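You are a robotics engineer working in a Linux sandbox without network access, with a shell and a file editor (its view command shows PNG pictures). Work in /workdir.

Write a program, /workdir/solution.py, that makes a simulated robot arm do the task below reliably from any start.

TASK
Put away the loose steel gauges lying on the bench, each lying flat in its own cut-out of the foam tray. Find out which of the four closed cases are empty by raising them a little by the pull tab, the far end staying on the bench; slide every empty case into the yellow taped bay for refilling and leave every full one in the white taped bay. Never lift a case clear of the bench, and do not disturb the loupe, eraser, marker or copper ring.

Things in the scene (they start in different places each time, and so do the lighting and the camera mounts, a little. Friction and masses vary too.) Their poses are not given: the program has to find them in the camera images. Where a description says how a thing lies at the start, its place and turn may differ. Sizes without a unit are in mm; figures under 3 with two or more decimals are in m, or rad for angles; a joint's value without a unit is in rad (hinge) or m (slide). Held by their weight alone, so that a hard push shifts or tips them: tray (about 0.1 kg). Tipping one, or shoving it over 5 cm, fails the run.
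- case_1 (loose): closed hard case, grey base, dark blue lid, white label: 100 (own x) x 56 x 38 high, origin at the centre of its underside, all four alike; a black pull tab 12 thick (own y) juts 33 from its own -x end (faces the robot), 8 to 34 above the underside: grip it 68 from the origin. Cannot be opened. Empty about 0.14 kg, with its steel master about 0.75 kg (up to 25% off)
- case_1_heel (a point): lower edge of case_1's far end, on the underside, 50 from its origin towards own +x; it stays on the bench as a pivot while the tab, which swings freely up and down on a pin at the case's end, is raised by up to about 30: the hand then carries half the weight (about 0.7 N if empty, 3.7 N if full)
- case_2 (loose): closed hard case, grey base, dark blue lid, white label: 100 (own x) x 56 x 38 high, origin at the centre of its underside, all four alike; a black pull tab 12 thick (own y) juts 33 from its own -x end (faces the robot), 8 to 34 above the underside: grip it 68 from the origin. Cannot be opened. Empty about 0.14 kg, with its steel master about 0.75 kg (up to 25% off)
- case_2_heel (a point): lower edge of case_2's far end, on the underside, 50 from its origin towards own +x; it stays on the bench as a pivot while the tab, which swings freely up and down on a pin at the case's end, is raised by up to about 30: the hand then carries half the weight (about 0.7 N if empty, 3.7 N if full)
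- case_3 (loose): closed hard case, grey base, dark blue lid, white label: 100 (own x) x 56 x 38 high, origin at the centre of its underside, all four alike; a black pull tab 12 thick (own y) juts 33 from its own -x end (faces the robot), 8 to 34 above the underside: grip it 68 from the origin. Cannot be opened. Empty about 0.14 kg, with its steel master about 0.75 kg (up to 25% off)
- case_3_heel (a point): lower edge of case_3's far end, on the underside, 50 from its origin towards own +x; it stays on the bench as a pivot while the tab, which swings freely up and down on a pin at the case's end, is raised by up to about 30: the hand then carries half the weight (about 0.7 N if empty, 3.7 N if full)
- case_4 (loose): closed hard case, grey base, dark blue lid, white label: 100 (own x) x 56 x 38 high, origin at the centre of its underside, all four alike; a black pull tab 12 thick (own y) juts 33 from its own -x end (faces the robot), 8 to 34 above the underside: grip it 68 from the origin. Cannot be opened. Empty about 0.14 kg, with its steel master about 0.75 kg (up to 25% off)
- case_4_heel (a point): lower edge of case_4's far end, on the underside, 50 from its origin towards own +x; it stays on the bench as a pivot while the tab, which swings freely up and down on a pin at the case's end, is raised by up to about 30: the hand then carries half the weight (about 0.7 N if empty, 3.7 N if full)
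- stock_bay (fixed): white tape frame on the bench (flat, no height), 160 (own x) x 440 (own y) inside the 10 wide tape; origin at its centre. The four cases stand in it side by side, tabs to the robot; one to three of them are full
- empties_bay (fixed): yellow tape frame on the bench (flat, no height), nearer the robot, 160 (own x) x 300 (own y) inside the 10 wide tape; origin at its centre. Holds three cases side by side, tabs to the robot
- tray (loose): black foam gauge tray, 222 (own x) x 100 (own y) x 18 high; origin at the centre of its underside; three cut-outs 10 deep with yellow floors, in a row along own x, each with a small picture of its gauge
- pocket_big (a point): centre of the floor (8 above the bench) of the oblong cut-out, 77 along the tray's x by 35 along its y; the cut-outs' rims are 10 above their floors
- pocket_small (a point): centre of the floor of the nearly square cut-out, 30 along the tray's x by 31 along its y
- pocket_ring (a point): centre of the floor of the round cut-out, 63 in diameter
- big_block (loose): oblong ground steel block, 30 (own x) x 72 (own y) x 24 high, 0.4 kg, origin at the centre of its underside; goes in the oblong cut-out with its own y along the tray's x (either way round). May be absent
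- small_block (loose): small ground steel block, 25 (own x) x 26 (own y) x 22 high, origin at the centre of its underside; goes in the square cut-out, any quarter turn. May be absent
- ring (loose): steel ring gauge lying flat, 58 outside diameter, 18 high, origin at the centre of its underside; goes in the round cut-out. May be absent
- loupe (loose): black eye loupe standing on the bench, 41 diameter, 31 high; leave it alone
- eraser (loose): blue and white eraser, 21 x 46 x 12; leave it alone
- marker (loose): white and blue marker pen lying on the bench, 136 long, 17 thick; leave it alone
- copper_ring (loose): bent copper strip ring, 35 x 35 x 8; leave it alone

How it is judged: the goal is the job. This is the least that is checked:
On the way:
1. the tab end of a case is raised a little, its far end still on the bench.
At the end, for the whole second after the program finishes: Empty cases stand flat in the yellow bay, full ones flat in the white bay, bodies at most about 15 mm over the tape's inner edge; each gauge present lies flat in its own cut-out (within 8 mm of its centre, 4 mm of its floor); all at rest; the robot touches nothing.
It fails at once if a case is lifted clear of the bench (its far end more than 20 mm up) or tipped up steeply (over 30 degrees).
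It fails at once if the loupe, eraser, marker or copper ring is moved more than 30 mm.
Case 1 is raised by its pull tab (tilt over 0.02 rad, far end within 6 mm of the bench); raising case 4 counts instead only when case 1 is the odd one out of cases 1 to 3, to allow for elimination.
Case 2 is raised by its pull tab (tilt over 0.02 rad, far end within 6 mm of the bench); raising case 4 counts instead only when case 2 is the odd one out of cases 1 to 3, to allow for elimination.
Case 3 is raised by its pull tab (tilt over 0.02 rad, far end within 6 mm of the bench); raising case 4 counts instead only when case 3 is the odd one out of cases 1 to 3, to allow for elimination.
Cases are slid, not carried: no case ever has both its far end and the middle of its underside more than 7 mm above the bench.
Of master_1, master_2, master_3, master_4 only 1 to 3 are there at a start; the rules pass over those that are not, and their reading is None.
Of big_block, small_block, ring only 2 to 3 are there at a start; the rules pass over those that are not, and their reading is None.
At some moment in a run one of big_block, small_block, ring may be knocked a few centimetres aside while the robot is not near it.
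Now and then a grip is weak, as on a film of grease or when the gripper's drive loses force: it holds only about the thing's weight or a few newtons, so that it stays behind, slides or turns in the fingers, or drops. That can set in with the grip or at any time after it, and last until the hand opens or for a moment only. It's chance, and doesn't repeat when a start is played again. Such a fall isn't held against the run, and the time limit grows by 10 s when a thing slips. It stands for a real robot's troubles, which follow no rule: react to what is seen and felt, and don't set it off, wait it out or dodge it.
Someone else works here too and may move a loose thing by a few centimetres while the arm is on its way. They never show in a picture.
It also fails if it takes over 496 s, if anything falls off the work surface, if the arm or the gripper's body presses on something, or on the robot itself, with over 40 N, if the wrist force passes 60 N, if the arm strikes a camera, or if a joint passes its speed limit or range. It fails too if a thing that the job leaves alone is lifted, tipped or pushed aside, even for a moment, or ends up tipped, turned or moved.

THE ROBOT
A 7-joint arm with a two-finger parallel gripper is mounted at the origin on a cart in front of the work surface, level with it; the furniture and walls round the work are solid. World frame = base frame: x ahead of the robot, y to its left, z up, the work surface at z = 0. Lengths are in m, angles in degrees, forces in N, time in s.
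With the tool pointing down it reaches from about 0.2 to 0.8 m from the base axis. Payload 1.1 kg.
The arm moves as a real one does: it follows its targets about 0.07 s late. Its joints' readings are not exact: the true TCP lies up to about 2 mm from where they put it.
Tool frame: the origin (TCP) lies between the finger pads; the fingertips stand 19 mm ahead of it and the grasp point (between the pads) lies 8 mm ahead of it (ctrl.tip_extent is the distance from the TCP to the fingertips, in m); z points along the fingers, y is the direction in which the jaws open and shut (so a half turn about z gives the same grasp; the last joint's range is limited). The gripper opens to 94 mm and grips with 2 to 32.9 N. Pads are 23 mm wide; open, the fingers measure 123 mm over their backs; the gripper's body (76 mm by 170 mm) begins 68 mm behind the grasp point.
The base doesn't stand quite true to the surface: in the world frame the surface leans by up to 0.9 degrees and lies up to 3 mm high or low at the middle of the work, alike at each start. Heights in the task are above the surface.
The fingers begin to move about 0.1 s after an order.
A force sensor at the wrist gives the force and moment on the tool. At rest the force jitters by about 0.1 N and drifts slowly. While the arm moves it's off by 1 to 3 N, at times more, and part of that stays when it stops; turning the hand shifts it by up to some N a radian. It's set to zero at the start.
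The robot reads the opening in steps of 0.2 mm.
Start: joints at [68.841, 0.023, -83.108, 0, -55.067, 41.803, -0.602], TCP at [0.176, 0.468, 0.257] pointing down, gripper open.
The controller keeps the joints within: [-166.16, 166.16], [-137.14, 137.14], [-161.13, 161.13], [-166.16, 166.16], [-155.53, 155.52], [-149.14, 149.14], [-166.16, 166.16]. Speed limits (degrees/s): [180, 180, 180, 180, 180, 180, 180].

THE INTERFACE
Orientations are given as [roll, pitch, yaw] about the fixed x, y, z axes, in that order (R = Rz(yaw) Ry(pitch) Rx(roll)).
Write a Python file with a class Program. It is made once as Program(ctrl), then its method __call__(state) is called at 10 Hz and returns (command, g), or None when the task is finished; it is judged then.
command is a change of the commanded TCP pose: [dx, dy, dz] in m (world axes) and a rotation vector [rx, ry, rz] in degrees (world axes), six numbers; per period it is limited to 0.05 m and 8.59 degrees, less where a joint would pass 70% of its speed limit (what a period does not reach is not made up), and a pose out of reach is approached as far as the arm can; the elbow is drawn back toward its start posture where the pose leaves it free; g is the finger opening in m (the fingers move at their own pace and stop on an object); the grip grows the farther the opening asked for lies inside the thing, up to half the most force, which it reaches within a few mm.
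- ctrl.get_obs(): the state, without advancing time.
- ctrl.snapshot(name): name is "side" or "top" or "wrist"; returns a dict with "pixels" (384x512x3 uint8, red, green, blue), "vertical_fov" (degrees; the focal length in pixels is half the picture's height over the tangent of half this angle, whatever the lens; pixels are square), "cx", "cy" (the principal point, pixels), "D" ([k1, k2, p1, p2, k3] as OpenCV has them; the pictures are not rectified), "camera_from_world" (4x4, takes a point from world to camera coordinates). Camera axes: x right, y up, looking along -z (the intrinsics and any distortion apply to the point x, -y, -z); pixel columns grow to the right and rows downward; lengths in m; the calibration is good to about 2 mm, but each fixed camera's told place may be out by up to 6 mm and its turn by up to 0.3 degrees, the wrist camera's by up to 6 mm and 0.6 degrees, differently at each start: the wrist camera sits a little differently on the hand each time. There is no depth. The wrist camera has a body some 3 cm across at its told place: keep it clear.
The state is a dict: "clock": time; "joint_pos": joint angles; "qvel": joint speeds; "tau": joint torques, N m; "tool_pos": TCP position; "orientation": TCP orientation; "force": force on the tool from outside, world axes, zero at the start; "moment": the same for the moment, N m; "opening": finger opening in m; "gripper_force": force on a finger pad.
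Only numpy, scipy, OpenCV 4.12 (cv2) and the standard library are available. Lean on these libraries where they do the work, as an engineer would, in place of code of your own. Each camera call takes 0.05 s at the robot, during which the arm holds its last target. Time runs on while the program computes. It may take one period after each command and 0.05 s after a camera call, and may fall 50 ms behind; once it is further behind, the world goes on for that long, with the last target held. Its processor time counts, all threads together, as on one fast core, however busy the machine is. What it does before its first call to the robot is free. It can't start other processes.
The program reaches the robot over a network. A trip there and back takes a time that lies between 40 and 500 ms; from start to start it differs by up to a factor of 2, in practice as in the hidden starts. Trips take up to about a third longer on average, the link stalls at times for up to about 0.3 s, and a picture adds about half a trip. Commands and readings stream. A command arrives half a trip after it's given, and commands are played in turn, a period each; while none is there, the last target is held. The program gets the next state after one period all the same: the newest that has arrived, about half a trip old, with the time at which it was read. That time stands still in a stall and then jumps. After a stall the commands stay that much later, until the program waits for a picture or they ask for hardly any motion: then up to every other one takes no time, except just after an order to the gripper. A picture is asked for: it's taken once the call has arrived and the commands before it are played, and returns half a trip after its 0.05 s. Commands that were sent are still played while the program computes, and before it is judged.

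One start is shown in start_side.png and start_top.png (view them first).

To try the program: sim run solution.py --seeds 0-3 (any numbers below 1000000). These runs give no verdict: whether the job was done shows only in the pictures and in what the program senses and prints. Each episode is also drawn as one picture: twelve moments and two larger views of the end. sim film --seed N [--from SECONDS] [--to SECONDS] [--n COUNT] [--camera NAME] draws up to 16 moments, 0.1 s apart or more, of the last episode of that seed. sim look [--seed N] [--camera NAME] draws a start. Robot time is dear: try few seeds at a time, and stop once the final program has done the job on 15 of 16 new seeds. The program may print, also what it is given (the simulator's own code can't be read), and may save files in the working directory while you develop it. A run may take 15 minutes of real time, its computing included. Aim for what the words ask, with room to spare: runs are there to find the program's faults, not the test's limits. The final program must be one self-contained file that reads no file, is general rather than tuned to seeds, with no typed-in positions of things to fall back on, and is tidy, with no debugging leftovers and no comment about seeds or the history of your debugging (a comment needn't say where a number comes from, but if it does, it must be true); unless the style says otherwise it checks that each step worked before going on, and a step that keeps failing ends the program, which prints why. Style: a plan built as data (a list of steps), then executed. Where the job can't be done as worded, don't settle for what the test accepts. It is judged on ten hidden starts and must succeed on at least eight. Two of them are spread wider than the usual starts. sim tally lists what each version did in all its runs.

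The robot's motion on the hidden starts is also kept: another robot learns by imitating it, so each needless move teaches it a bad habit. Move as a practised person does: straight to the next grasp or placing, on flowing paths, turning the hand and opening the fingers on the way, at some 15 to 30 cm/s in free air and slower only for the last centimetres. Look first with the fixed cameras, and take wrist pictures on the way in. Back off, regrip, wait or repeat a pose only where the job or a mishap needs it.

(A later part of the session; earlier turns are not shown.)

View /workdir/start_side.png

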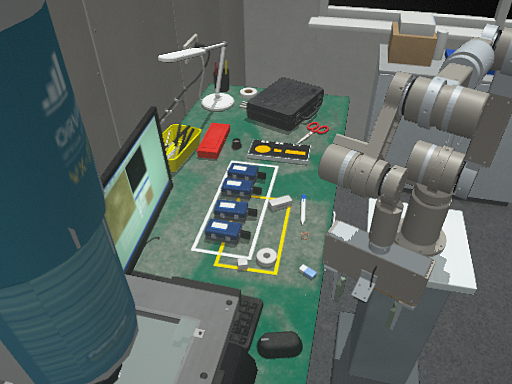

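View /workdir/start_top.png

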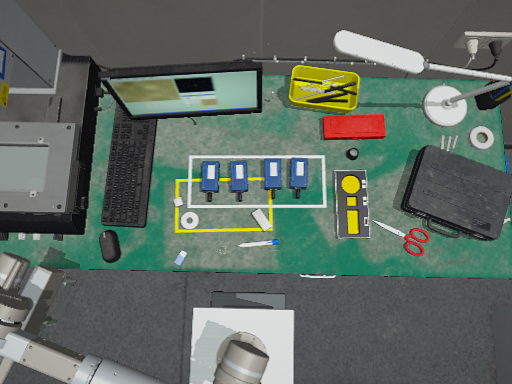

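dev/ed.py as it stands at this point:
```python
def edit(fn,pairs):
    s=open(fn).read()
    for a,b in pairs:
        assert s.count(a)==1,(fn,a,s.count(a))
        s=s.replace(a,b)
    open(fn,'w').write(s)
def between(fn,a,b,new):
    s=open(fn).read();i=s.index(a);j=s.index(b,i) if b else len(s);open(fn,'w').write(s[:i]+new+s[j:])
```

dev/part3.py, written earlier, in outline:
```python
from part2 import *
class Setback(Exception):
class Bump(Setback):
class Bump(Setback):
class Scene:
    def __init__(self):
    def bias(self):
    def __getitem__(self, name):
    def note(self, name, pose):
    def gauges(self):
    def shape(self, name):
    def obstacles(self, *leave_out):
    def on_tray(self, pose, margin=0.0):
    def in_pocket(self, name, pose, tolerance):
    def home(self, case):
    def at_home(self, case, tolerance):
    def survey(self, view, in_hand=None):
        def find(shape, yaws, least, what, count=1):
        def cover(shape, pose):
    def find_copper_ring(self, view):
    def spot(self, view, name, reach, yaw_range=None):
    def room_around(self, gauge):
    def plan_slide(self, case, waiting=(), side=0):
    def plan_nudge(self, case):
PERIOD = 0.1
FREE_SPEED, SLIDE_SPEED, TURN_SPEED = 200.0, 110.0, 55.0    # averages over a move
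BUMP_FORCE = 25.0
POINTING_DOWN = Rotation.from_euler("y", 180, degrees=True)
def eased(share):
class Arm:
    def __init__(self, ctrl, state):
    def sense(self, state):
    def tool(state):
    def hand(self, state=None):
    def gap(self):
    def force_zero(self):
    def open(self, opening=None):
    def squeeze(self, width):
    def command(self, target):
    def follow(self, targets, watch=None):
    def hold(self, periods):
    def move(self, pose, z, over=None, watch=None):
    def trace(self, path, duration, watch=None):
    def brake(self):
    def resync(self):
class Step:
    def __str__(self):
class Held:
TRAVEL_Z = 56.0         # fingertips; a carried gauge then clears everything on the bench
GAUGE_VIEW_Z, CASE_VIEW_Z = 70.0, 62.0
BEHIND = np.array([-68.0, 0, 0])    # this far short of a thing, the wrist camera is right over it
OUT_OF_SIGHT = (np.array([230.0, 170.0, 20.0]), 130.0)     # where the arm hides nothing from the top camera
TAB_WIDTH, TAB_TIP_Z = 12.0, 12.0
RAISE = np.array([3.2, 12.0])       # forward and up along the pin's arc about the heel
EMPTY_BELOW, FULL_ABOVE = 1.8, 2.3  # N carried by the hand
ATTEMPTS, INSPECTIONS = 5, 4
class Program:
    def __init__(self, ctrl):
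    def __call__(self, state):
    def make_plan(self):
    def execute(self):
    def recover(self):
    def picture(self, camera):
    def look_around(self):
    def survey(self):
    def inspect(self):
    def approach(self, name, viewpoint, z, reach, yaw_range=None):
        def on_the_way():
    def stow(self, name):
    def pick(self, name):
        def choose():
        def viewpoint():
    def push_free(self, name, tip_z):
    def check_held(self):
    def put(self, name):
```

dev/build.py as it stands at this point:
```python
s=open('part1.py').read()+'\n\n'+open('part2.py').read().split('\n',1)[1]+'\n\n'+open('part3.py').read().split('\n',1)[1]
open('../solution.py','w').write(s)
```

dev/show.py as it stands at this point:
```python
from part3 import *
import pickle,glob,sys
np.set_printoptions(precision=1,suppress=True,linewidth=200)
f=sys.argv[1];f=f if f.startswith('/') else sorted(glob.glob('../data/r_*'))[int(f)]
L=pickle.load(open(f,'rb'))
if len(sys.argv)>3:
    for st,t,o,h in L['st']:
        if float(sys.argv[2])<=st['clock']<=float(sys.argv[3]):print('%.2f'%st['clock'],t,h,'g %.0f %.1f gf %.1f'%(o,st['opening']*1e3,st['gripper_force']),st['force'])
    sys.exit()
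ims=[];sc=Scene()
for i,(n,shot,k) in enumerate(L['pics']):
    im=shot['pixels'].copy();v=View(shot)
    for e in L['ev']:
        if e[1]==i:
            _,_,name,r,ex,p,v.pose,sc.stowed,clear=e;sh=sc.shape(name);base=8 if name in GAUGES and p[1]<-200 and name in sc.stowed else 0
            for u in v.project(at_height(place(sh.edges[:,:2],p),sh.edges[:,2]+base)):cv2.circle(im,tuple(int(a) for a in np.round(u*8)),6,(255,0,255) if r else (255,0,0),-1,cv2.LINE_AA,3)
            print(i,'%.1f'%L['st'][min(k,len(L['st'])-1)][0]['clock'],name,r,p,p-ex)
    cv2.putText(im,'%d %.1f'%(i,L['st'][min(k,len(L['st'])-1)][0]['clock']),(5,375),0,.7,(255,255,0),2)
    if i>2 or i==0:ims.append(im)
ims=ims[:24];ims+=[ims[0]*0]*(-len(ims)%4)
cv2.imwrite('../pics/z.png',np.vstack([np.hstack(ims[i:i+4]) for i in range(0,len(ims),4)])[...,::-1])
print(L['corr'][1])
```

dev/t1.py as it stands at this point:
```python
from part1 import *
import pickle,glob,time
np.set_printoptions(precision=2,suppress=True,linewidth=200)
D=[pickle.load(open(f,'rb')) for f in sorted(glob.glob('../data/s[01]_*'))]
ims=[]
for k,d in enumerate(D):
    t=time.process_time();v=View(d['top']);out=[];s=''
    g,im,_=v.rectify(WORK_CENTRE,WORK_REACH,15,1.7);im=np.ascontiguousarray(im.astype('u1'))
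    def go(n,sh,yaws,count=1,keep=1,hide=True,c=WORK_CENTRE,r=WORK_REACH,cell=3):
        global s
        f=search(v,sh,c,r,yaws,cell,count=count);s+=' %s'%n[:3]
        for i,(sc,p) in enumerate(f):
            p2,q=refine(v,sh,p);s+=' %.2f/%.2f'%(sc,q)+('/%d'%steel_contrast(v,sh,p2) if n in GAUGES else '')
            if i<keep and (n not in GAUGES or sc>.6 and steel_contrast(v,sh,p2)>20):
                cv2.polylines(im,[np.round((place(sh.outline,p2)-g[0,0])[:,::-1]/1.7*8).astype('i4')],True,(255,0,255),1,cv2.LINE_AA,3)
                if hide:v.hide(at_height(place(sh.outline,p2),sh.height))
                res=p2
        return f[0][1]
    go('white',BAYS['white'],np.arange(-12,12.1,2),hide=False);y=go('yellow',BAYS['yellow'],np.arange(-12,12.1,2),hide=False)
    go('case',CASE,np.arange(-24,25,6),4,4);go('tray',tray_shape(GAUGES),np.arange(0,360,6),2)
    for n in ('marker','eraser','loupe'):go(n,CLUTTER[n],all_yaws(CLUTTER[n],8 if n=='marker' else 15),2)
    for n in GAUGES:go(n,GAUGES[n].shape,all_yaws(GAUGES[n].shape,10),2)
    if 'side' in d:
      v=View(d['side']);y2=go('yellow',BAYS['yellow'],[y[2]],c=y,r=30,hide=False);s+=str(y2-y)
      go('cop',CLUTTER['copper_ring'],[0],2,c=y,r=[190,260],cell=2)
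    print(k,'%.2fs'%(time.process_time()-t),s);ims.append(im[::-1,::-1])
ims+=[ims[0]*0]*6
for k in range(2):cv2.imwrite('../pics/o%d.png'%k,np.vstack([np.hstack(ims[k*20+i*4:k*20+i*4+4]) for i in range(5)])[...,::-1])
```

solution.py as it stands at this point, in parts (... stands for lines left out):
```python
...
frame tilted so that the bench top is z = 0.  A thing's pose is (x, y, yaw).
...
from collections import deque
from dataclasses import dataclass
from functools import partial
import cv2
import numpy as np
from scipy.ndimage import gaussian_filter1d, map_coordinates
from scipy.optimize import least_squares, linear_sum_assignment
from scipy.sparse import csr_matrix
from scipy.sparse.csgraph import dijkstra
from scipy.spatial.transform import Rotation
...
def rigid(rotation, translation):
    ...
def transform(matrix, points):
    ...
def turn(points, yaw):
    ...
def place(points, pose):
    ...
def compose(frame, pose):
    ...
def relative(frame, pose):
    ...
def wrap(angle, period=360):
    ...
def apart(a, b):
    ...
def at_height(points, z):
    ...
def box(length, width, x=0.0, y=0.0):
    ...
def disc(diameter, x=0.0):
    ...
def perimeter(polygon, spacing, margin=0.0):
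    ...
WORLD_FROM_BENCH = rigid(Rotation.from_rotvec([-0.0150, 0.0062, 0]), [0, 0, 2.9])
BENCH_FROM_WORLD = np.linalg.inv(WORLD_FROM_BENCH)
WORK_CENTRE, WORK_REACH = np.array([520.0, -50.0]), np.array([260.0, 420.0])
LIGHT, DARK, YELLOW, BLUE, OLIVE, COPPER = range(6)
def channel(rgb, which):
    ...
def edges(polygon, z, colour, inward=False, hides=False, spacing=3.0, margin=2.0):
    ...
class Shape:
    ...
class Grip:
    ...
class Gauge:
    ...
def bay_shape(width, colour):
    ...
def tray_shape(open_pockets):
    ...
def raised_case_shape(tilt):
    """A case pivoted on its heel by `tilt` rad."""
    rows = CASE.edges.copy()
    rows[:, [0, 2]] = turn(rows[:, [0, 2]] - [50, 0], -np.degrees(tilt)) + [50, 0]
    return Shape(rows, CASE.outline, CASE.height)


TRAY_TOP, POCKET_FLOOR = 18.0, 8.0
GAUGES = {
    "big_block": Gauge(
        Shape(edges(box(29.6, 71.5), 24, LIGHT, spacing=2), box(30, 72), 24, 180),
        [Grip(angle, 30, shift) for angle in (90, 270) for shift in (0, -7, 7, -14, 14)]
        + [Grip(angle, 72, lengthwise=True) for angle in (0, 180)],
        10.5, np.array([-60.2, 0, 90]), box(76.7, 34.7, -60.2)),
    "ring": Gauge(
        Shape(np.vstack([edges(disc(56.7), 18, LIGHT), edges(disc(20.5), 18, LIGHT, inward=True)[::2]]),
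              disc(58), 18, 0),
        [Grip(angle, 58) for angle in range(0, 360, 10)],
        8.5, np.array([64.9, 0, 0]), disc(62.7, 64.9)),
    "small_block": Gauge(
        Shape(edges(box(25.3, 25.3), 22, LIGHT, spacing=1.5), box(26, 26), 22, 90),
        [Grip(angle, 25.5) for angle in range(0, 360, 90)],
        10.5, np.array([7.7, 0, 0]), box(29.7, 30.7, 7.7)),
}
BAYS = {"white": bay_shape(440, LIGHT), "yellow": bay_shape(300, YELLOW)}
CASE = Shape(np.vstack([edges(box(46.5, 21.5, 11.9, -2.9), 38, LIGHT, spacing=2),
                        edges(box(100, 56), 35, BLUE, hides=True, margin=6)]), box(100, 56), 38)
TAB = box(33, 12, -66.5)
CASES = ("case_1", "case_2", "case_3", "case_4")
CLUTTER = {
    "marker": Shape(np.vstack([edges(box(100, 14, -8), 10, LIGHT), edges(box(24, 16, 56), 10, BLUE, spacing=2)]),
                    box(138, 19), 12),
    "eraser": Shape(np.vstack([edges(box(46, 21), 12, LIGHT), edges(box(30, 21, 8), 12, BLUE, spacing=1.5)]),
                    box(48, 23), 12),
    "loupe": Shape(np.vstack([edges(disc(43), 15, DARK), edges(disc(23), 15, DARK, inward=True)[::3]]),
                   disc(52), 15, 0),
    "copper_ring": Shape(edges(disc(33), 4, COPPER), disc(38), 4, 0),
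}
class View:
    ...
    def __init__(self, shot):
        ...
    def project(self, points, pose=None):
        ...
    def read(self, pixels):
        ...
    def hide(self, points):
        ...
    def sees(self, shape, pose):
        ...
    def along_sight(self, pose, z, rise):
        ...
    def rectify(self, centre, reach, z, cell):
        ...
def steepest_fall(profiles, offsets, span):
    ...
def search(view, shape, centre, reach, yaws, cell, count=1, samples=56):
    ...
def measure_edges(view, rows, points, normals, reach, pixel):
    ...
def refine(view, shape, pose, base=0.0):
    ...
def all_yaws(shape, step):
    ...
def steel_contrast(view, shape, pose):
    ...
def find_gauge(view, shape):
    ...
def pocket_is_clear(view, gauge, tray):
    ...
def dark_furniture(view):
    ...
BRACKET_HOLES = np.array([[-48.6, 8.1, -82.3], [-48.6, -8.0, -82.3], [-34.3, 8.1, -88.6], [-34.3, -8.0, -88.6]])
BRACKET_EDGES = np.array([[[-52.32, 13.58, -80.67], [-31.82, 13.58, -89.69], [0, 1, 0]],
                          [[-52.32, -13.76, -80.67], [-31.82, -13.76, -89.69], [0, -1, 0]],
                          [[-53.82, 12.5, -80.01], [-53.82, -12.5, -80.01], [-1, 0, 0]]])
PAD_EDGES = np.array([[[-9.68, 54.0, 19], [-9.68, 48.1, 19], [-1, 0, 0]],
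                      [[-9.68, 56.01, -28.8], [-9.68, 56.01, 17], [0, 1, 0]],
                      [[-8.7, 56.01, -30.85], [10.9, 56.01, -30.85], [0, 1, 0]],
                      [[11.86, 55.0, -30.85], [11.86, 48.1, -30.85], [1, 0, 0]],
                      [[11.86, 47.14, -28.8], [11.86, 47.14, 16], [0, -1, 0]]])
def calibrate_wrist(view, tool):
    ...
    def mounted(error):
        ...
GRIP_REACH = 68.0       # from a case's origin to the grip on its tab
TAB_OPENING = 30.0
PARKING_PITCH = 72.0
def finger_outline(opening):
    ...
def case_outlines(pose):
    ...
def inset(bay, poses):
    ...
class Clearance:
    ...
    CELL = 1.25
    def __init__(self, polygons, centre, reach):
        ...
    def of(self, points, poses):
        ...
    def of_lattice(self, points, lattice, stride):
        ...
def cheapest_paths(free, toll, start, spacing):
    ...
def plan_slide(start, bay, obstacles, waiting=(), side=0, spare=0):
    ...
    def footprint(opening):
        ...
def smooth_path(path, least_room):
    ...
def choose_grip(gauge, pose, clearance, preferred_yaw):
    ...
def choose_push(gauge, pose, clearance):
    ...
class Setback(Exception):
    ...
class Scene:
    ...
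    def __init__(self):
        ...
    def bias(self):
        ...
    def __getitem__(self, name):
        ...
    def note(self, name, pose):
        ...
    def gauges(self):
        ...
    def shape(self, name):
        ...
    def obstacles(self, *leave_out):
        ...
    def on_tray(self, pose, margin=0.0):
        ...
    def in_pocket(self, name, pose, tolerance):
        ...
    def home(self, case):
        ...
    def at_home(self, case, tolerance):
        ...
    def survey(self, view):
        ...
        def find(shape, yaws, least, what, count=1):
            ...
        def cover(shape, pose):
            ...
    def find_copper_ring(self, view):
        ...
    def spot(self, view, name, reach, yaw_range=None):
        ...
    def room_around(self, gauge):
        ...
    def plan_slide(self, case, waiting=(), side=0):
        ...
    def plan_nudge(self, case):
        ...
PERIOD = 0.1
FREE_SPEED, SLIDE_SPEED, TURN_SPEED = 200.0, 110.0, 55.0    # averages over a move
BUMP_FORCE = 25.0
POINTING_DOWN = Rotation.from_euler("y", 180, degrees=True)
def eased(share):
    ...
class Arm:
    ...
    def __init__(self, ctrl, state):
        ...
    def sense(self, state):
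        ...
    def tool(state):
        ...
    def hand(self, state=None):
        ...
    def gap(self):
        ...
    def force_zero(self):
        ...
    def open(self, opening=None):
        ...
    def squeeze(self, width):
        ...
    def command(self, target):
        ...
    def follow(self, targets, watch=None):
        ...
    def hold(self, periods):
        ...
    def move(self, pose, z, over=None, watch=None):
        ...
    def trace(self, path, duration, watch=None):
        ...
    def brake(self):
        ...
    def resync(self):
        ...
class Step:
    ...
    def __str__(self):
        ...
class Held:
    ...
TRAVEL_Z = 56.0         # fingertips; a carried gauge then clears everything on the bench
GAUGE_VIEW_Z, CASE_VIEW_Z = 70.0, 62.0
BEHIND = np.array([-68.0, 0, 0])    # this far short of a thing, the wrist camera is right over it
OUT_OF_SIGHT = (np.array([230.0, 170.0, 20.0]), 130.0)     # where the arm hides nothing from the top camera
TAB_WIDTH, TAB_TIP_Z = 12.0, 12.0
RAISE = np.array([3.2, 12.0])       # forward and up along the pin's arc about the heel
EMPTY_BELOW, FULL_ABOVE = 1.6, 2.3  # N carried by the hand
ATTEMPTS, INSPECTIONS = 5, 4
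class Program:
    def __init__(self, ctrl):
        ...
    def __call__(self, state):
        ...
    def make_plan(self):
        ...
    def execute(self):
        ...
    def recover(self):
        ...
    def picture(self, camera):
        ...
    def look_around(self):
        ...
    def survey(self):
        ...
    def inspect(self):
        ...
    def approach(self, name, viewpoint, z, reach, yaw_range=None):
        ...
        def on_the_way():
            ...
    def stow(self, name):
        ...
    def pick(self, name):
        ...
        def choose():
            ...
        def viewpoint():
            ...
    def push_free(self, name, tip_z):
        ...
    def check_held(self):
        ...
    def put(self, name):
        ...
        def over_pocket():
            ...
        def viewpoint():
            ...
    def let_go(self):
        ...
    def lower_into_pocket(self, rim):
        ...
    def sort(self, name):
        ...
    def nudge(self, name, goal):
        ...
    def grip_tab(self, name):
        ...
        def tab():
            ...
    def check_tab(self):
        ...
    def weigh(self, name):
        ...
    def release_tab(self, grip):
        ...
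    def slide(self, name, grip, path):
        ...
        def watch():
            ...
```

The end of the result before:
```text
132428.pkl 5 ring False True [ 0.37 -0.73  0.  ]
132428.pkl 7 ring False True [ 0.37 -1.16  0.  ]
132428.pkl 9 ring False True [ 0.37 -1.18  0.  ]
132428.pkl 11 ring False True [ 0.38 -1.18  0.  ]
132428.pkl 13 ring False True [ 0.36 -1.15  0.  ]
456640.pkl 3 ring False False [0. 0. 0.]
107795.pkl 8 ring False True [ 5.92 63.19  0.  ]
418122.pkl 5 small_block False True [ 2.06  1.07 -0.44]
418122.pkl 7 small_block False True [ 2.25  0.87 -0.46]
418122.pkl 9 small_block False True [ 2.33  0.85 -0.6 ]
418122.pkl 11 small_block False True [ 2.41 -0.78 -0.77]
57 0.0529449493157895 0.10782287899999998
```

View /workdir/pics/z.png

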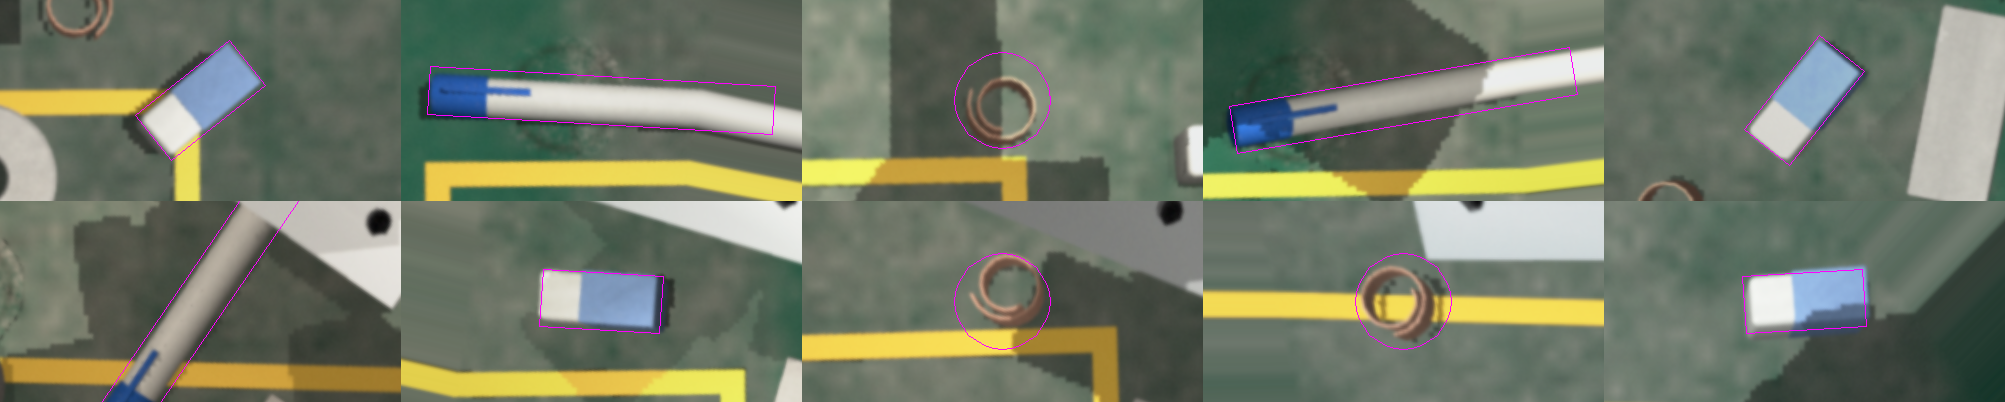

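```bash
cd /workdir/dev; python3 - <<'E'
from ed import *
edit('part1.py',[('box(138, 19)','box(144, 24)'),('box(48, 23)','box(53, 28)'),('edges(disc(33), 4, COPPER), disc(38)','edges(disc(30), 4, COPPER), disc(42)')])
E
cat > mc2.py <<'E'
from part3 import *
import pickle,glob,copy,time
from multiprocessing import Pool
F=sorted(glob.glob('../data/s[01]_*'))
def job(k):
    d=pickle.load(open(F[k%len(F)],'rb'));s=Scene();s.survey(View(d['top']));rng=np.random.default_rng(k)
    if 'side' in d:s.find_copper_ring(View(d['side']))
    else:s.surveyed['copper_ring']=np.array([rng.uniform(335,405),rng.uniform(60,130),0])
    for g in s.gauges():del s.surveyed[g]
    if k>=len(F):
        sh=np.r_[rng.uniform(-15,15),rng.uniform(-35,35),0]
        for n in CASES+('white',):s.surveyed[n]=s.surveyed[n]+sh
    ac={n:relative(s['yellow'],s[n])[1] for n in CASES};side=1 if max(ac.values())+min(ac.values())>0 else -1
    order=sorted(CASES,key=lambda n:side*ac[n]);res=[]
    def rec(i,s,code):
        if i==4:res.append((k,code,True));return
        ne=code.count('E');n=order[i]
        if not(i==3 and ne==0):t=copy.deepcopy(s);t.full[n]=True;rec(i+1,t,code+'F')
        if ne<3:
            t=copy.deepcopy(s);t.full[n]=False;p=t.plan_slide(n,order[i+1:],side);c='E'
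            if p is None:
                t0=time.process_time();g=t.plan_nudge(n);c='E(%.1f)'%(time.process_time()-t0)
                if g is None:res.append((k,code+c,False));return
                t.close_up[g[0]]=g[1];p=t.plan_slide(n,order[i+1:],side)
            t.close_up[n]=p[-1];rec(i+1,t,code+c)
    rec(0,s,'');return res
if __name__=='__main__':
    R=[r for o in Pool(4).map(job,range(2*len(F))) for r in o]
    print(len(R),'fail',[r[:2] for r in R if not r[2]],'\nnudged',[r[:2] for r in R if r[2] and '(' in r[1]])
E
OMP_NUM_THREADS=1 OPENBLAS_NUM_THREADS=1 python3 mc2.py
cat > inject.txt <<'E'
_put=_P.put;_lower=_P.lower_into_pocket;_cg=choose_grip;_weigh=_P.weigh;_ps=Scene.plan_slide
N={'low':0,'cg':0,'w':0,'ps':0,'drop':0}
def lower(s,rim):
    N['low']+=1
    if N['low']<=2: yield from s.arm.trace(np.array([s.arm.target,s.arm.target+[0,5,0,0]]),.6);yield from s.arm.hold(3)
    return (yield from _lower(s,rim))
Program.lower_into_pocket=lower
_pick=_P.pick;_pf=_P.push_free
def pick(s,name):
    global choose_grip
    if N['low']>=3 and N['cg']==0: N['cg']=1;choose_grip=lambda *a:None
    yield from _pick(s,name)
def pf(s,*a):
    global choose_grip
    choose_grip=_cg
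    yield from _pf(s,*a)
Program.pick=pick;Program.push_free=pf
_ch=_P.check_held
def ch(s):
    if N['cg']==1 and N['drop']==0 and s.arm.target[3]>55 and -120<s.arm.target[1]<s.held.pose[1]-60: N['drop']=1;s.arm.opening=s.held.grip.width+6;N['t']=0
    elif N['drop']==1:
        N['t']+=1
        if N['t']==4:s.arm.opening=s.held.grip.width-10;N['drop']=2
    _ch(s)
Program.check_held=ch
def weigh(s,name):
    N['w']+=1
    if N['w']==2:s.arm.opening=12.6;yield from s.arm.hold(3)
    yield from _weigh(s,name)
Program.weigh=weigh
def ps(sc,case,waiting=(),side=0):
    if side and not waiting and N['ps']==0:N['ps']=1;return None
    return _ps(sc,case,waiting,side)
Scene.plan_slide=ps
E
python3 build.py; cat ../solution.py tap.txt inject.txt > inj.py; cd ..; sim run dev/inj.py --seeds 3-4
```

```text
952 fail [(1, 'FFEE(1.3)'), (1, 'EFEE(1.1)'), (7, 'EEFE(0.8)'), (16, 'FFEE(1.4)'), (21, 'EFEE(0.6)'), (29, 'EFEE(0.3)'), (29, 'EEFE(0.4)'), (31, 'FEEE(1.0)'), (34, 'FFEE(0.4)'), (34, 'FEEE(0.5)'), (34, 'EFEE(0.3)'), (35, 'FFEE(0.8)'), (35, 'EFEE(0.6)'), (55, 'EFEE(0.7)'), (63, 'EFEE(0.2)'), (63, 'EEFE(0.3)'), (65, 'FEEE(0.5)')] 
nudged [(16, 'EFEE(0.4)'), (29, 'FFFE(0.3)'), (29, 'FEFE(0.2)'), (29, 'EFFE(0.2)'), (41, 'EEFE(0.8)'), (50, 'FFEE(1.2)'), (50, 'EFEE(0.9)'), (55, 'FFFE(0.2)'), (55, 'FEFE(0.2)'), (55, 'EFFE(0.2)'), (55, 'EEFE(0.2)'), (63, 'FFFE(0.2)'), (63, 'FEFE(0.2)'), (63, 'FEEE(0.0)'), (63, 'EFFE(0.2)'), (66, 'FFEE(0.2)'), (66, 'EFEE(0.2)')]
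seed 3: ran (119.72 s, 2.01 s of it while the program computed)
  peaks (forces smoothed over 0.04 s; joint_speed as a share of its limit): {'wrist_N': 18.41, 'joint_speed': 0.34}; upsets: ['big_block was moved 25 mm at 4.0 s', 'ring knocked at 38.9 s']
  printed:
    /workdir/data/r_1799222168186948562.pkl
    18.0 s, stow small_block: the small_block stopped at the rim of its pocket
    32.1 s, stow ring: the ring was hemmed in and had to be pushed free
    38.5 s, stow ring: the ring slipped out of the fingers
    44.3 s, stow ring: the ring was not where it had been
    case_1 loads the hand with 0.6 N: empty
    80.0 s, sort case_2: the case did not come up with the hand
    case_2 loads the hand with 3.4 N: full
    case_3 loads the hand with 3.4 N: full
    case_4 loads the hand with 0.6 N: empty
    Done. Stowed: big_block, ring, small_block. Empty: case_1, case_4.
    end 111.0
    big_block in pocket [-1.1  0.8] top [-0.4  0.1] base 4/8/12/18 [0.75 0.95 0.82 0.61]
    ring in pocket [0.1 0.2] top [ 1.7 -0.2] base 4/8/12/18 [0.71 0.92 0.85 0.55]
    small_block in pocket [ 1.1 -3.3] top [ 2.8 -4.4] base 4/8/12/18 [0.73 0.69 0.65 0.68]
seed 4: ran (102.46 s, 1.2 s of it while the program computed)
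  peaks (forces smoothed over 0.04 s; joint_speed as a share of its limit): {'wrist_N': 17.69, 'joint_speed': 0.4}
  printed:
    /workdir/data/r_1799222168187019948.pkl
    case_1 loads the hand with 0.7 N: empty
    43.0 s, sort case_2: the case did not come up with the hand
    case_2 loads the hand with 3.5 N: full
    case_3 loads the hand with 0.9 N: empty
    case_4 loads the hand with 0.7 N: empty
    82.2 s, stow big_block: the big_block was hemmed in and had to be pushed free
    Done. Stowed: big_block, small_block. Empty: case_1, case_3, case_4.
    end 95.9
    big_block in pocket [-0.4  0.3] top [ 0.9 -0.6] base 4/8/12/18 [0.79 0.99 0.84 0.55]
    small_block in pocket [-0.5  0.4] top [0.3 0.6] base 4/8/12/18 [0.85 0.91 0.88 0.71]
seed 3 drawn, picture: /workdir/pics/film_52_3.png
seed 4 drawn, picture: /workdir/pics/film_52_4.png
2 run
```

```bash
cd /workdir/dev; python3 show.py /workdir/data/r_1799222168187019948.pkl >/dev/null; python3 show.py /workdir/data/r_1799222168187019948.pkl 11 18 | awk 'NR%2';  python3 show.py /workdir/data/r_1799222168186948562.pkl 11 24 | awk 'NR%2'; python3 - <<'E'
import pickle,cv2,numpy as np
R=[]
for f,ix in(('1799222168186948562',(4,5,6,7,8,-1)),('1799222168187019948',(4,5,6,7,-6,-5))):
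    L=pickle.load(open('../data/r_%s.pkl'%f,'rb'));R.append(np.hstack([L['pics'][i][1]['pixels'][:240,100:420] for i in ix]))
    print([(e[1],e[2],e[3],e[5].round(1)) for e in L['ev'] if e[2] in('tray','small_block','big_block')])
cv2.imwrite('../pics/z.png',np.vstack(R)[...,::-1])
E
```

View /workdir/pics/z.png

```text
11.00 [ 415.4 -244.5   11.1   31.5] [ 412.5 -245.6   11.2   53.8] g 20 29.9 gf 16.4 [ 1.2  1.5 -3.3]
11.20 [ 415.4 -243.3   11.1   31.5] [ 418.7 -245.6   11.2   44.7] g 20 29.9 gf 16.4 [ 0.7  0.4 -3.5]
11.40 [ 415.4 -240.8   11.1   31.5] [ 416.9 -244.3   11.2   34.6] g 20 29.9 gf 16.4 [ 0.4  1.7 -1.9]
11.59 [ 415.4 -239.5   11.1   31.5] [ 416.9 -244.3   11.2   33.2] g 20 29.9 gf 16.4 [ 0.9  0.7 -1.7]
11.76 [ 415.4 -239.5   11.1   31.5] [ 415.7 -242.7   11.1   31.5] g 20 29.9 gf 16.4 [ 1.   0.8 -2.3]
11.98 [ 415.4 -239.5   11.1   30.4] [ 415.5 -239.7   11.1   29.9] g 20 29.9 gf 16.4 [ 0.5  0.  -1.7]
12.18 [ 415.4 -239.5   11.1   28.2] [ 415.2 -238.8   11.2   30.8] g 20 29.9 gf 16.4 [ 0.5  0.7 -3.9]
12.39 [ 415.4 -239.5   11.1   26. ] [ 415.3 -238.9   11.2   31.5] g 20 29.9 gf 16.4 [ 0.5  0.7 -3.8]
12.59 [ 415.4 -239.5   11.1   23.8] [ 415.6 -239.1   11.2   31.1] g 20 29.9 gf 16.4 [ 0.4  1.3 -4. ]
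12.80 [ 415.4 -239.5   11.1   23. ] [ 415.3 -238.9   11.2   30.1] g 20 29.9 gf 16.4 [-0.1  1.1 -2.1]
12.98 [ 415.4 -239.5   11.1   23. ] [ 416.6 -239.5   11.2   27.7] g 20 29.9 gf 16.4 [ 1.3  1.3 -1. ]
13.19 [ 415.4 -239.5   11.1   25.1] [ 416.7 -239.5   11.2   25.1] g 20 29.9 gf 16.5 [0.5 1.8 6.3]
13.40 [ 415.4 -239.5   11.1   25.1] [ 416.7 -239.5   11.2   25.1] g 41 29.9 gf 16.5 [0.6 1.8 6.4]
13.57 [ 415.4 -239.5   11.1   28.7] [ 416.8 -239.5   11.2   25. ] g 41 29.9 gf 16.5 [0.2 1.9 6.4]
13.77 [ 415.4 -239.5   11.1   50.8] [ 416.8 -239.6   11.2   24.9] g 41 35.4 gf 0.0 [0.7 0.2 0.6]
13.98 [ 415.  -232.2   11.9   69.1] [ 416.  -239.1   11.2   24.9] g 44 41.0 gf 0.0 [0.6 1.2 0.5]
14.20 [ 413.5 -206.3   14.6   70. ] [ 411.3 -236.7   11.1   36.6] g 44 41.0 gf 0.0 [ 0.   0.4 -0.2]
14.40 [ 411.1 -166.3   18.8   70. ] [ 415.4 -237.    11.4   64.9] g 44 41.0 gf 0.0 [ 1.5 -0.8  0.5]
14.59 [ 408.4 -119.3   23.7   70. ] [ 417.5 -220.3   13.3   75.3] g 44 43.4 gf 0.0 [-0.3 -0.4  1.4]
14.80 [405.8 -73.8  28.4  70. ] [ 413.2 -181.9   17.2   72.7] g 44 43.6 gf 0.0 [ 0.  -1.   1.1]
15.00 [403.8 -38.   32.1  70. ] [ 410.7 -136.8   21.8   72.9] g 44 43.6 gf 0.0 [ 0.2 -0.1  0.2]
15.18 [402.6 -18.2  34.2  70. ] [408.3 -95.5  26.1  73. ] g 44 43.6 gf 0.0 [ 0.5  1.3 -2.2]
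15.38 [402.5 -15.6  34.5  70. ] [405.9 -54.   30.5  73. ] g 44 43.6 gf 0.0 [1.1 0.3 0. ]
16.09 [413.1  -8.   34.5  70. ] [402.7 -15.1  34.6  71.1] g 44 43.6 gf 0.0 [0.  0.4 0.1]
16.31 [436.2   8.7  34.6  68.6] [402.6 -15.1  34.5  71. ] g 44 43.6 gf 0.0 [-0.1  0.4  0.1]
16.50 [452.9  20.8  34.6  56. ] [405.2 -11.9  34.3  69.7] g 44 43.6 gf 0.0 [-0.6  0.1  0.2]
16.71 [454.2  21.8  34.6  36. ] [429.3   3.6  34.4  69.6] g 44 43.6 gf 0.0 [ 1.  -0.5 -0.4]
16.91 [454.2  21.8  34.6  18. ] [449.   18.2  34.6  60. ] g 44 43.6 gf 0.0 [0.3 0.5 0.8]
17.11 [454.2  21.8  34.6  10.5] [457.6  21.9  34.7  45.4] g 44 43.6 gf 0.0 [0.2 0.4 0.1]
17.30 [454.2  21.8  34.6  10.5] [455.9  22.2  34.7  25.4] g 16 43.6 gf 0.0 [-0.6  1.2  0.1]
17.51 [454.2  21.8  34.6  10.5] [454.3  22.3  34.7  12.3] g 16 43.6 gf 0.0 [0.5 1.  0.1]
17.71 [454.2  21.8  34.6  14.1] [454.5  22.8  34.7  11.3] g 16 43.2 gf 0.0 [0.6 0.9 0. ]
17.91 [454.2  21.8  34.6  36.3] [454.5  22.8  34.7  11.3] g 16 24.9 gf 16.4 [0.5 0.8 0.1]
11.07 [ 500.3 -320.1    5.5   31.5] [ 501.4 -321.2    5.5   44.9] g 16 25.9 gf 16.4 [ 0.  0. -2.]
11.27 [ 500.3 -318.     5.5   31.5] [ 502.  -321.4    5.5   35.5] g 16 25.9 gf 16.4 [-0.6 -0.3 -2.4]
11.46 [ 500.3 -315.8    5.5   31.5] [ 501.  -320.6    5.5   33. ] g 16 25.9 gf 16.4 [-0.2 -0.5 -1.7]
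11.64 [ 500.3 -315.5    5.5   31.5] [ 500.8 -319.5    5.5   31.9] g 16 25.9 gf 16.4 [ 0.1 -0.6 -1.6]
11.85 [ 500.3 -315.5    5.5   31.5] [ 500.6 -316.4    5.6   29.8] g 16 25.9 gf 16.4 [ 0.1 -0.4 -2.1]
12.05 [ 500.3 -315.5    5.5   29.3] [ 500.6 -315.     5.6   29.9] g 16 25.9 gf 16.4 [-0.1 -0.5 -1.8]
12.23 [ 500.3 -315.5    5.5   27.1] [ 500.6 -315.     5.6   31.5] g 16 25.9 gf 16.4 [-0.1 -0.6 -1.5]
12.47 [ 500.3 -315.5    5.5   24.9] [ 500.9 -315.1    5.6   31.9] g 16 25.9 gf 16.4 [-0.1 -0.6 -1.8]
12.67 [ 500.3 -315.5    5.5   23. ] [ 500.6 -315.     5.6   30.9] g 16 25.9 gf 16.4 [ 0.  -0.3 -1.7]
12.87 [ 500.3 -315.5    5.5   23. ] [ 500.7 -315.     5.6   30.1] g 16 25.9 gf 16.4 [-0.2 -0.4 -1.3]
13.04 [ 500.3 -315.5    5.5   32.1] [ 500.6 -314.9    5.6   28.8] g 16 25.9 gf 16.5 [-2.8  1.2 13. ]
13.25 [ 499.9 -315.5    5.5   49.2] [ 500.7 -314.9    5.6   28.8] g 16 25.9 gf 16.5 [-3.3  1.4 15.7]
13.44 [ 483.5 -318.3    5.5   56. ] [ 500.6 -314.9    5.6   28.8] g 16 25.9 gf 16.5 [-2.5  1.  15. ]
13.65 [ 454.  -323.4    5.5   56. ] [ 496.9 -312.7    5.6   30.7] g 16 25.9 gf 16.4 [ 0.2 -0.1 -2.8]
13.85 [ 434.  -326.8    5.5   56. ] [ 497.1 -313.3    5.7   51.8] g 16 25.9 gf 16.4 [-0.3 -1.1 -2.5]
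14.06 [ 436.  -326.7    5.5   56. ] [ 475.5 -318.5    5.9   59.9] g 16 25.9 gf 16.4 [-2.8  0.2 -0.7]
14.79 [ 459.5 -324.4    5.5   56. ] [ 433.2 -327.     5.6   57.7] g 16 25.9 gf 16.4 [-0.3 -0.3 -1.7]
14.99 [ 488.3 -321.6    5.6   55.8] [ 433.2 -327.     5.6   57.7] g 16 25.9 gf 16.4 [-0.3 -0.4 -1.5]
15.18 [ 500.2 -320.5    5.6   46.8] [ 443.4 -326.6    5.1   55.9] g 16 25.9 gf 16.4 [ 0.1 -0.1  0.2]
15.39 [ 500.2 -320.5    5.6   34.2] [ 477.3 -323.9    5.3   55.7] g 16 25.9 gf 16.4 [ 1.1  0.6 -1.9]
15.57 [ 500.2 -320.5    5.6   31.5] [ 496.7 -321.7    5.4   51.7] g 16 25.9 gf 16.4 [ 0.8 -0.9 -1.8]
15.80 [ 500.2 -319.2    5.6   31.5] [ 502.6 -322.2    5.5   41.4] g 16 25.9 gf 16.4 [ 0.8 -0.7 -1.2]
15.96 [ 500.2 -316.7    5.6   31.5] [ 501.5 -321.2    5.5   34.4] g 16 25.9 gf 16.4 [ 0.3 -0.8 -1.6]
16.19 [ 500.2 -315.5    5.6   31.5] [ 500.8 -319.8    5.5   32.4] g 16 25.9 gf 16.4 [ 0.  -1.  -1.5]
16.40 [ 500.2 -315.5    5.6   31.5] [ 500.2 -316.8    5.6   30. ] g 16 25.9 gf 16.4 [-0.6 -0.9 -1.3]
16.60 [ 500.2 -315.5    5.6   30.4] [ 500.4 -315.     5.6   29.6] g 16 25.9 gf 16.4 [-0.5 -0.1 -1.8]
16.79 [ 500.2 -315.5    5.6   28.2] [ 501.  -315.3    5.6   31.5] g 16 25.9 gf 16.4 [-0.3 -0.4 -1.7]
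16.98 [ 500.2 -315.5    5.6   26. ] [ 500.8 -315.1    5.6   32. ] g 16 25.9 gf 16.4 [-0.4 -0.3 -1.7]
17.18 [ 500.2 -315.5    5.6   23.8] [ 500.7 -315.1    5.6   31.1] g 16 25.9 gf 16.4 [ 0.2  0.1 -1.6]
17.39 [ 500.2 -315.5    5.6   23. ] [ 500.6 -315.     5.6   30.3] g 16 25.9 gf 16.4 [-0.1 -0.2 -1.3]
17.60 [ 500.2 -315.5    5.6   28.8] [ 500.6 -315.     5.6   28.8] g 16 25.9 gf 16.5 [-2.6  1.5 13.3]
17.79 [ 500.2 -315.5    5.6   28.8] [ 500.6 -315.     5.6   28.8] g 36 25.9 gf 16.5 [-3.5  2.  16.2]
17.99 [ 500.2 -315.5    5.6   28.8] [ 500.6 -315.     5.6   28.7] g 36 25.9 gf 16.5 [-3.5  1.9 16.1]
18.19 [ 500.2 -315.5    5.6   28.8] [ 500.2 -314.7    5.6   28.1] g 36 34.3 gf 0.2 [ 0.6 -1.3 -2.2]
18.39 [ 500.2 -315.5    5.6   37.9] [ 500.1 -314.6    5.6   28.3] g 36 36.4 gf 0.0 [ 0.  -0.8 -0.4]
18.57 [ 500.2 -315.5    5.6   46.9] [ 499.9 -314.5    5.6   28.4] g 36 36.4 gf 0.0 [ 0.5 -0.8 -0.4]
18.79 [ 500.2 -315.5    5.6   56. ] [ 498.2 -313.5    5.6   30.7] g 36 36.4 gf 0.0 [ 0.1 -0.1 -0.8]
18.98 [ 500.2 -315.5    5.6   67.5] [ 499.8 -314.8    5.5   42.5] g 44 36.4 gf 0.0 [-0.4 -0.2  0.1]
19.20 [ 495.1 -316.4    5.6   83.8] [ 500.2 -315.3    5.5   54.1] g 44 36.4 gf 0.0 [ 0.3 -0.8 -0.8]
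19.37 [ 469.9 -320.7    5.6   85. ] [ 500.  -315.3    5.5   61.1] g 44 41.6 gf 0.0 [-0.3 -0.8 -0.7]
19.58 [ 442.1 -325.4    5.6   85. ] [ 499.6 -315.5    5.5   80.3] g 44 43.6 gf 0.0 [ 0.8 -0.5  0.2]
19.79 [ 432.5 -327.1    5.6   85. ] [ 485.  -316.8    6.    90.7] g 44 43.6 gf 0.0 [ 1.9 -2.  -0.3]
20.52 [ 445.6 -325.8    5.8   85. ] [ 433.1 -327.1    5.6   86.8] g 44 43.6 gf 0.0 [-0.4 -0.5 -0.4]
20.74 [ 474.8 -322.9    6.2   84. ] [ 433.1 -327.2    5.6   86.8] g 44 43.6 gf 0.0 [-0.6 -0.6 -0.4]
20.95 [ 497.5 -320.7    6.6   72.4] [ 434.6 -326.6    5.3   84.5] g 44 43.6 gf 0.0 [-0.3 -0.4  0. ]
21.16 [ 500.3 -320.4    6.6   52.6] [ 465.5 -325.2    5.8   84.4] g 44 43.6 gf 0.0 [ 1.  -0.2 -0.1]
21.36 [ 500.3 -320.4    6.6   33.6] [ 491.9 -322.4    6.3   75.1] g 44 43.6 gf 0.0 [-0.4  0.3 -0.6]
21.54 [ 500.3 -320.4    6.6   24.2] [ 501.1 -321.5    6.6   60.7] g 44 43.6 gf 0.0 [-1.  -0.2 -0.2]
21.73 [ 500.3 -320.4    6.6   24. ] [ 501.9 -321.4    6.6   42.3] g 16 43.6 gf 0.0 [0.4 0.1 0.8]
21.96 [ 500.3 -320.4    6.6   24. ] [ 500.5 -320.1    6.6   26.1] g 16 43.6 gf 0.0 [-0.4 -0.1 -0.5]
22.16 [ 500.3 -320.4    6.6   27.3] [ 500.6 -320.2    6.6   24.8] g 16 42.0 gf 0.0 [ 0.1 -0.4 -0.7]
22.36 [ 500.3 -320.4    6.6   46.3] [ 500.7 -320.2    6.6   24.8] g 16 28.7 gf 15.3 [-0.1 -0.2 -0.8]
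22.55 [ 485.6 -321.9    6.4   56. ] [ 500.7 -320.3    6.6   24.8] g 16 28.7 gf 15.3 [ 0.2 -0.3 -0.9]
22.73 [ 456.1 -324.8    5.9   56. ] [ 496.3 -317.3    6.6   30.8] g 16 28.7 gf 15.2 [ 0.7  0.  -1.8]
22.95 [ 434.6 -326.9    5.6   56. ] [ 495.8 -318.5    6.9   58.1] g 16 28.7 gf 15.3 [ 1.1 -0.8  0.9]
23.12 [ 435.9 -326.8    5.5   56. ] [ 474.3 -320.8    6.5   59.9] g 16 28.7 gf 15.3 [ 0.1  0.  -1.9]
23.87 [ 459.4 -324.4    5.6   56. ] [ 433.3 -327.2    5.6   57.9] g 16 28.7 gf 15.3 [ 0.1 -0.1 -1.5]
[(3, 'small_block', True, array([472.7, 115.6,  65.4])), (4, 'tray', True, array([ 492.6, -321.2,    5.5])), (5, 'tray', True, array([ 492.6, -321.2,    5.6])), (6, 'small_block', True, array([ 500.3, -320.4,    6.6])), (6, 'tray', True, array([ 492.5, -321.3,    5.5])), (7, 'tray', True, array([ 491.4, -321.2,    5.6])), (8, 'big_block', True, array([468.1, -59.5, 139.1])), (9, 'big_block', False, array([468.1, -59.5, 139.1])), (12, 'big_block', True, array([462.8, -52.6, 144.6])), (13, 'tray', True, array([ 491.3, -321.1,    5.7])), (14, 'big_block', True, array([461.7, -52.7, 142.8])), (15, 'tray', True, array([ 491.3, -321.4,    5.7])), (32, 'tray', True, array([ 491.2, -321.4,    5.7])), (32, 'big_block', True, array([ 430.2, -326.6,   95.6])), (33, 'tray', True, array([ 491.2, -321.1,    5.6])), (34, 'tray', True, array([ 491.4, -321.3,    5.7])), (34, 'small_block', True, array([ 500.5, -323.7,    5.1]))]
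[(3, 'big_block', True, array([458.9, 263.9,  89.4])), (4, 'tray', True, array([ 474.4, -232.9,   11.1])), (5, 'small_block', True, array([454.2,  21.8,  34.6])), (6, 'tray', True, array([ 474.2, -230.3,   10.8])), (7, 'tray', True, array([ 474.2, -230.3,   10.8])), (25, 'big_block', True, array([ 406.6, -242.3,  102. ])), (25, 'tray', True, array([ 473.8, -230.4,   10.8])), (26, 'big_block', True, array([ 403.3, -220.7,   93.8])), (26, 'tray', True, array([ 471.5, -218.7,    3.4])), (27, 'tray', True, array([ 471. , -216.3,    2.6])), (29, 'tray', True, array([ 470.9, -216.3,    2.6])), (29, 'big_block', True, array([ 410.4, -218.8,   92.4])), (30, 'tray', True, array([ 471.2, -216.1,    2.6])), (30, 'small_block', True, array([ 478.3, -215.4,    2.3]))]
```

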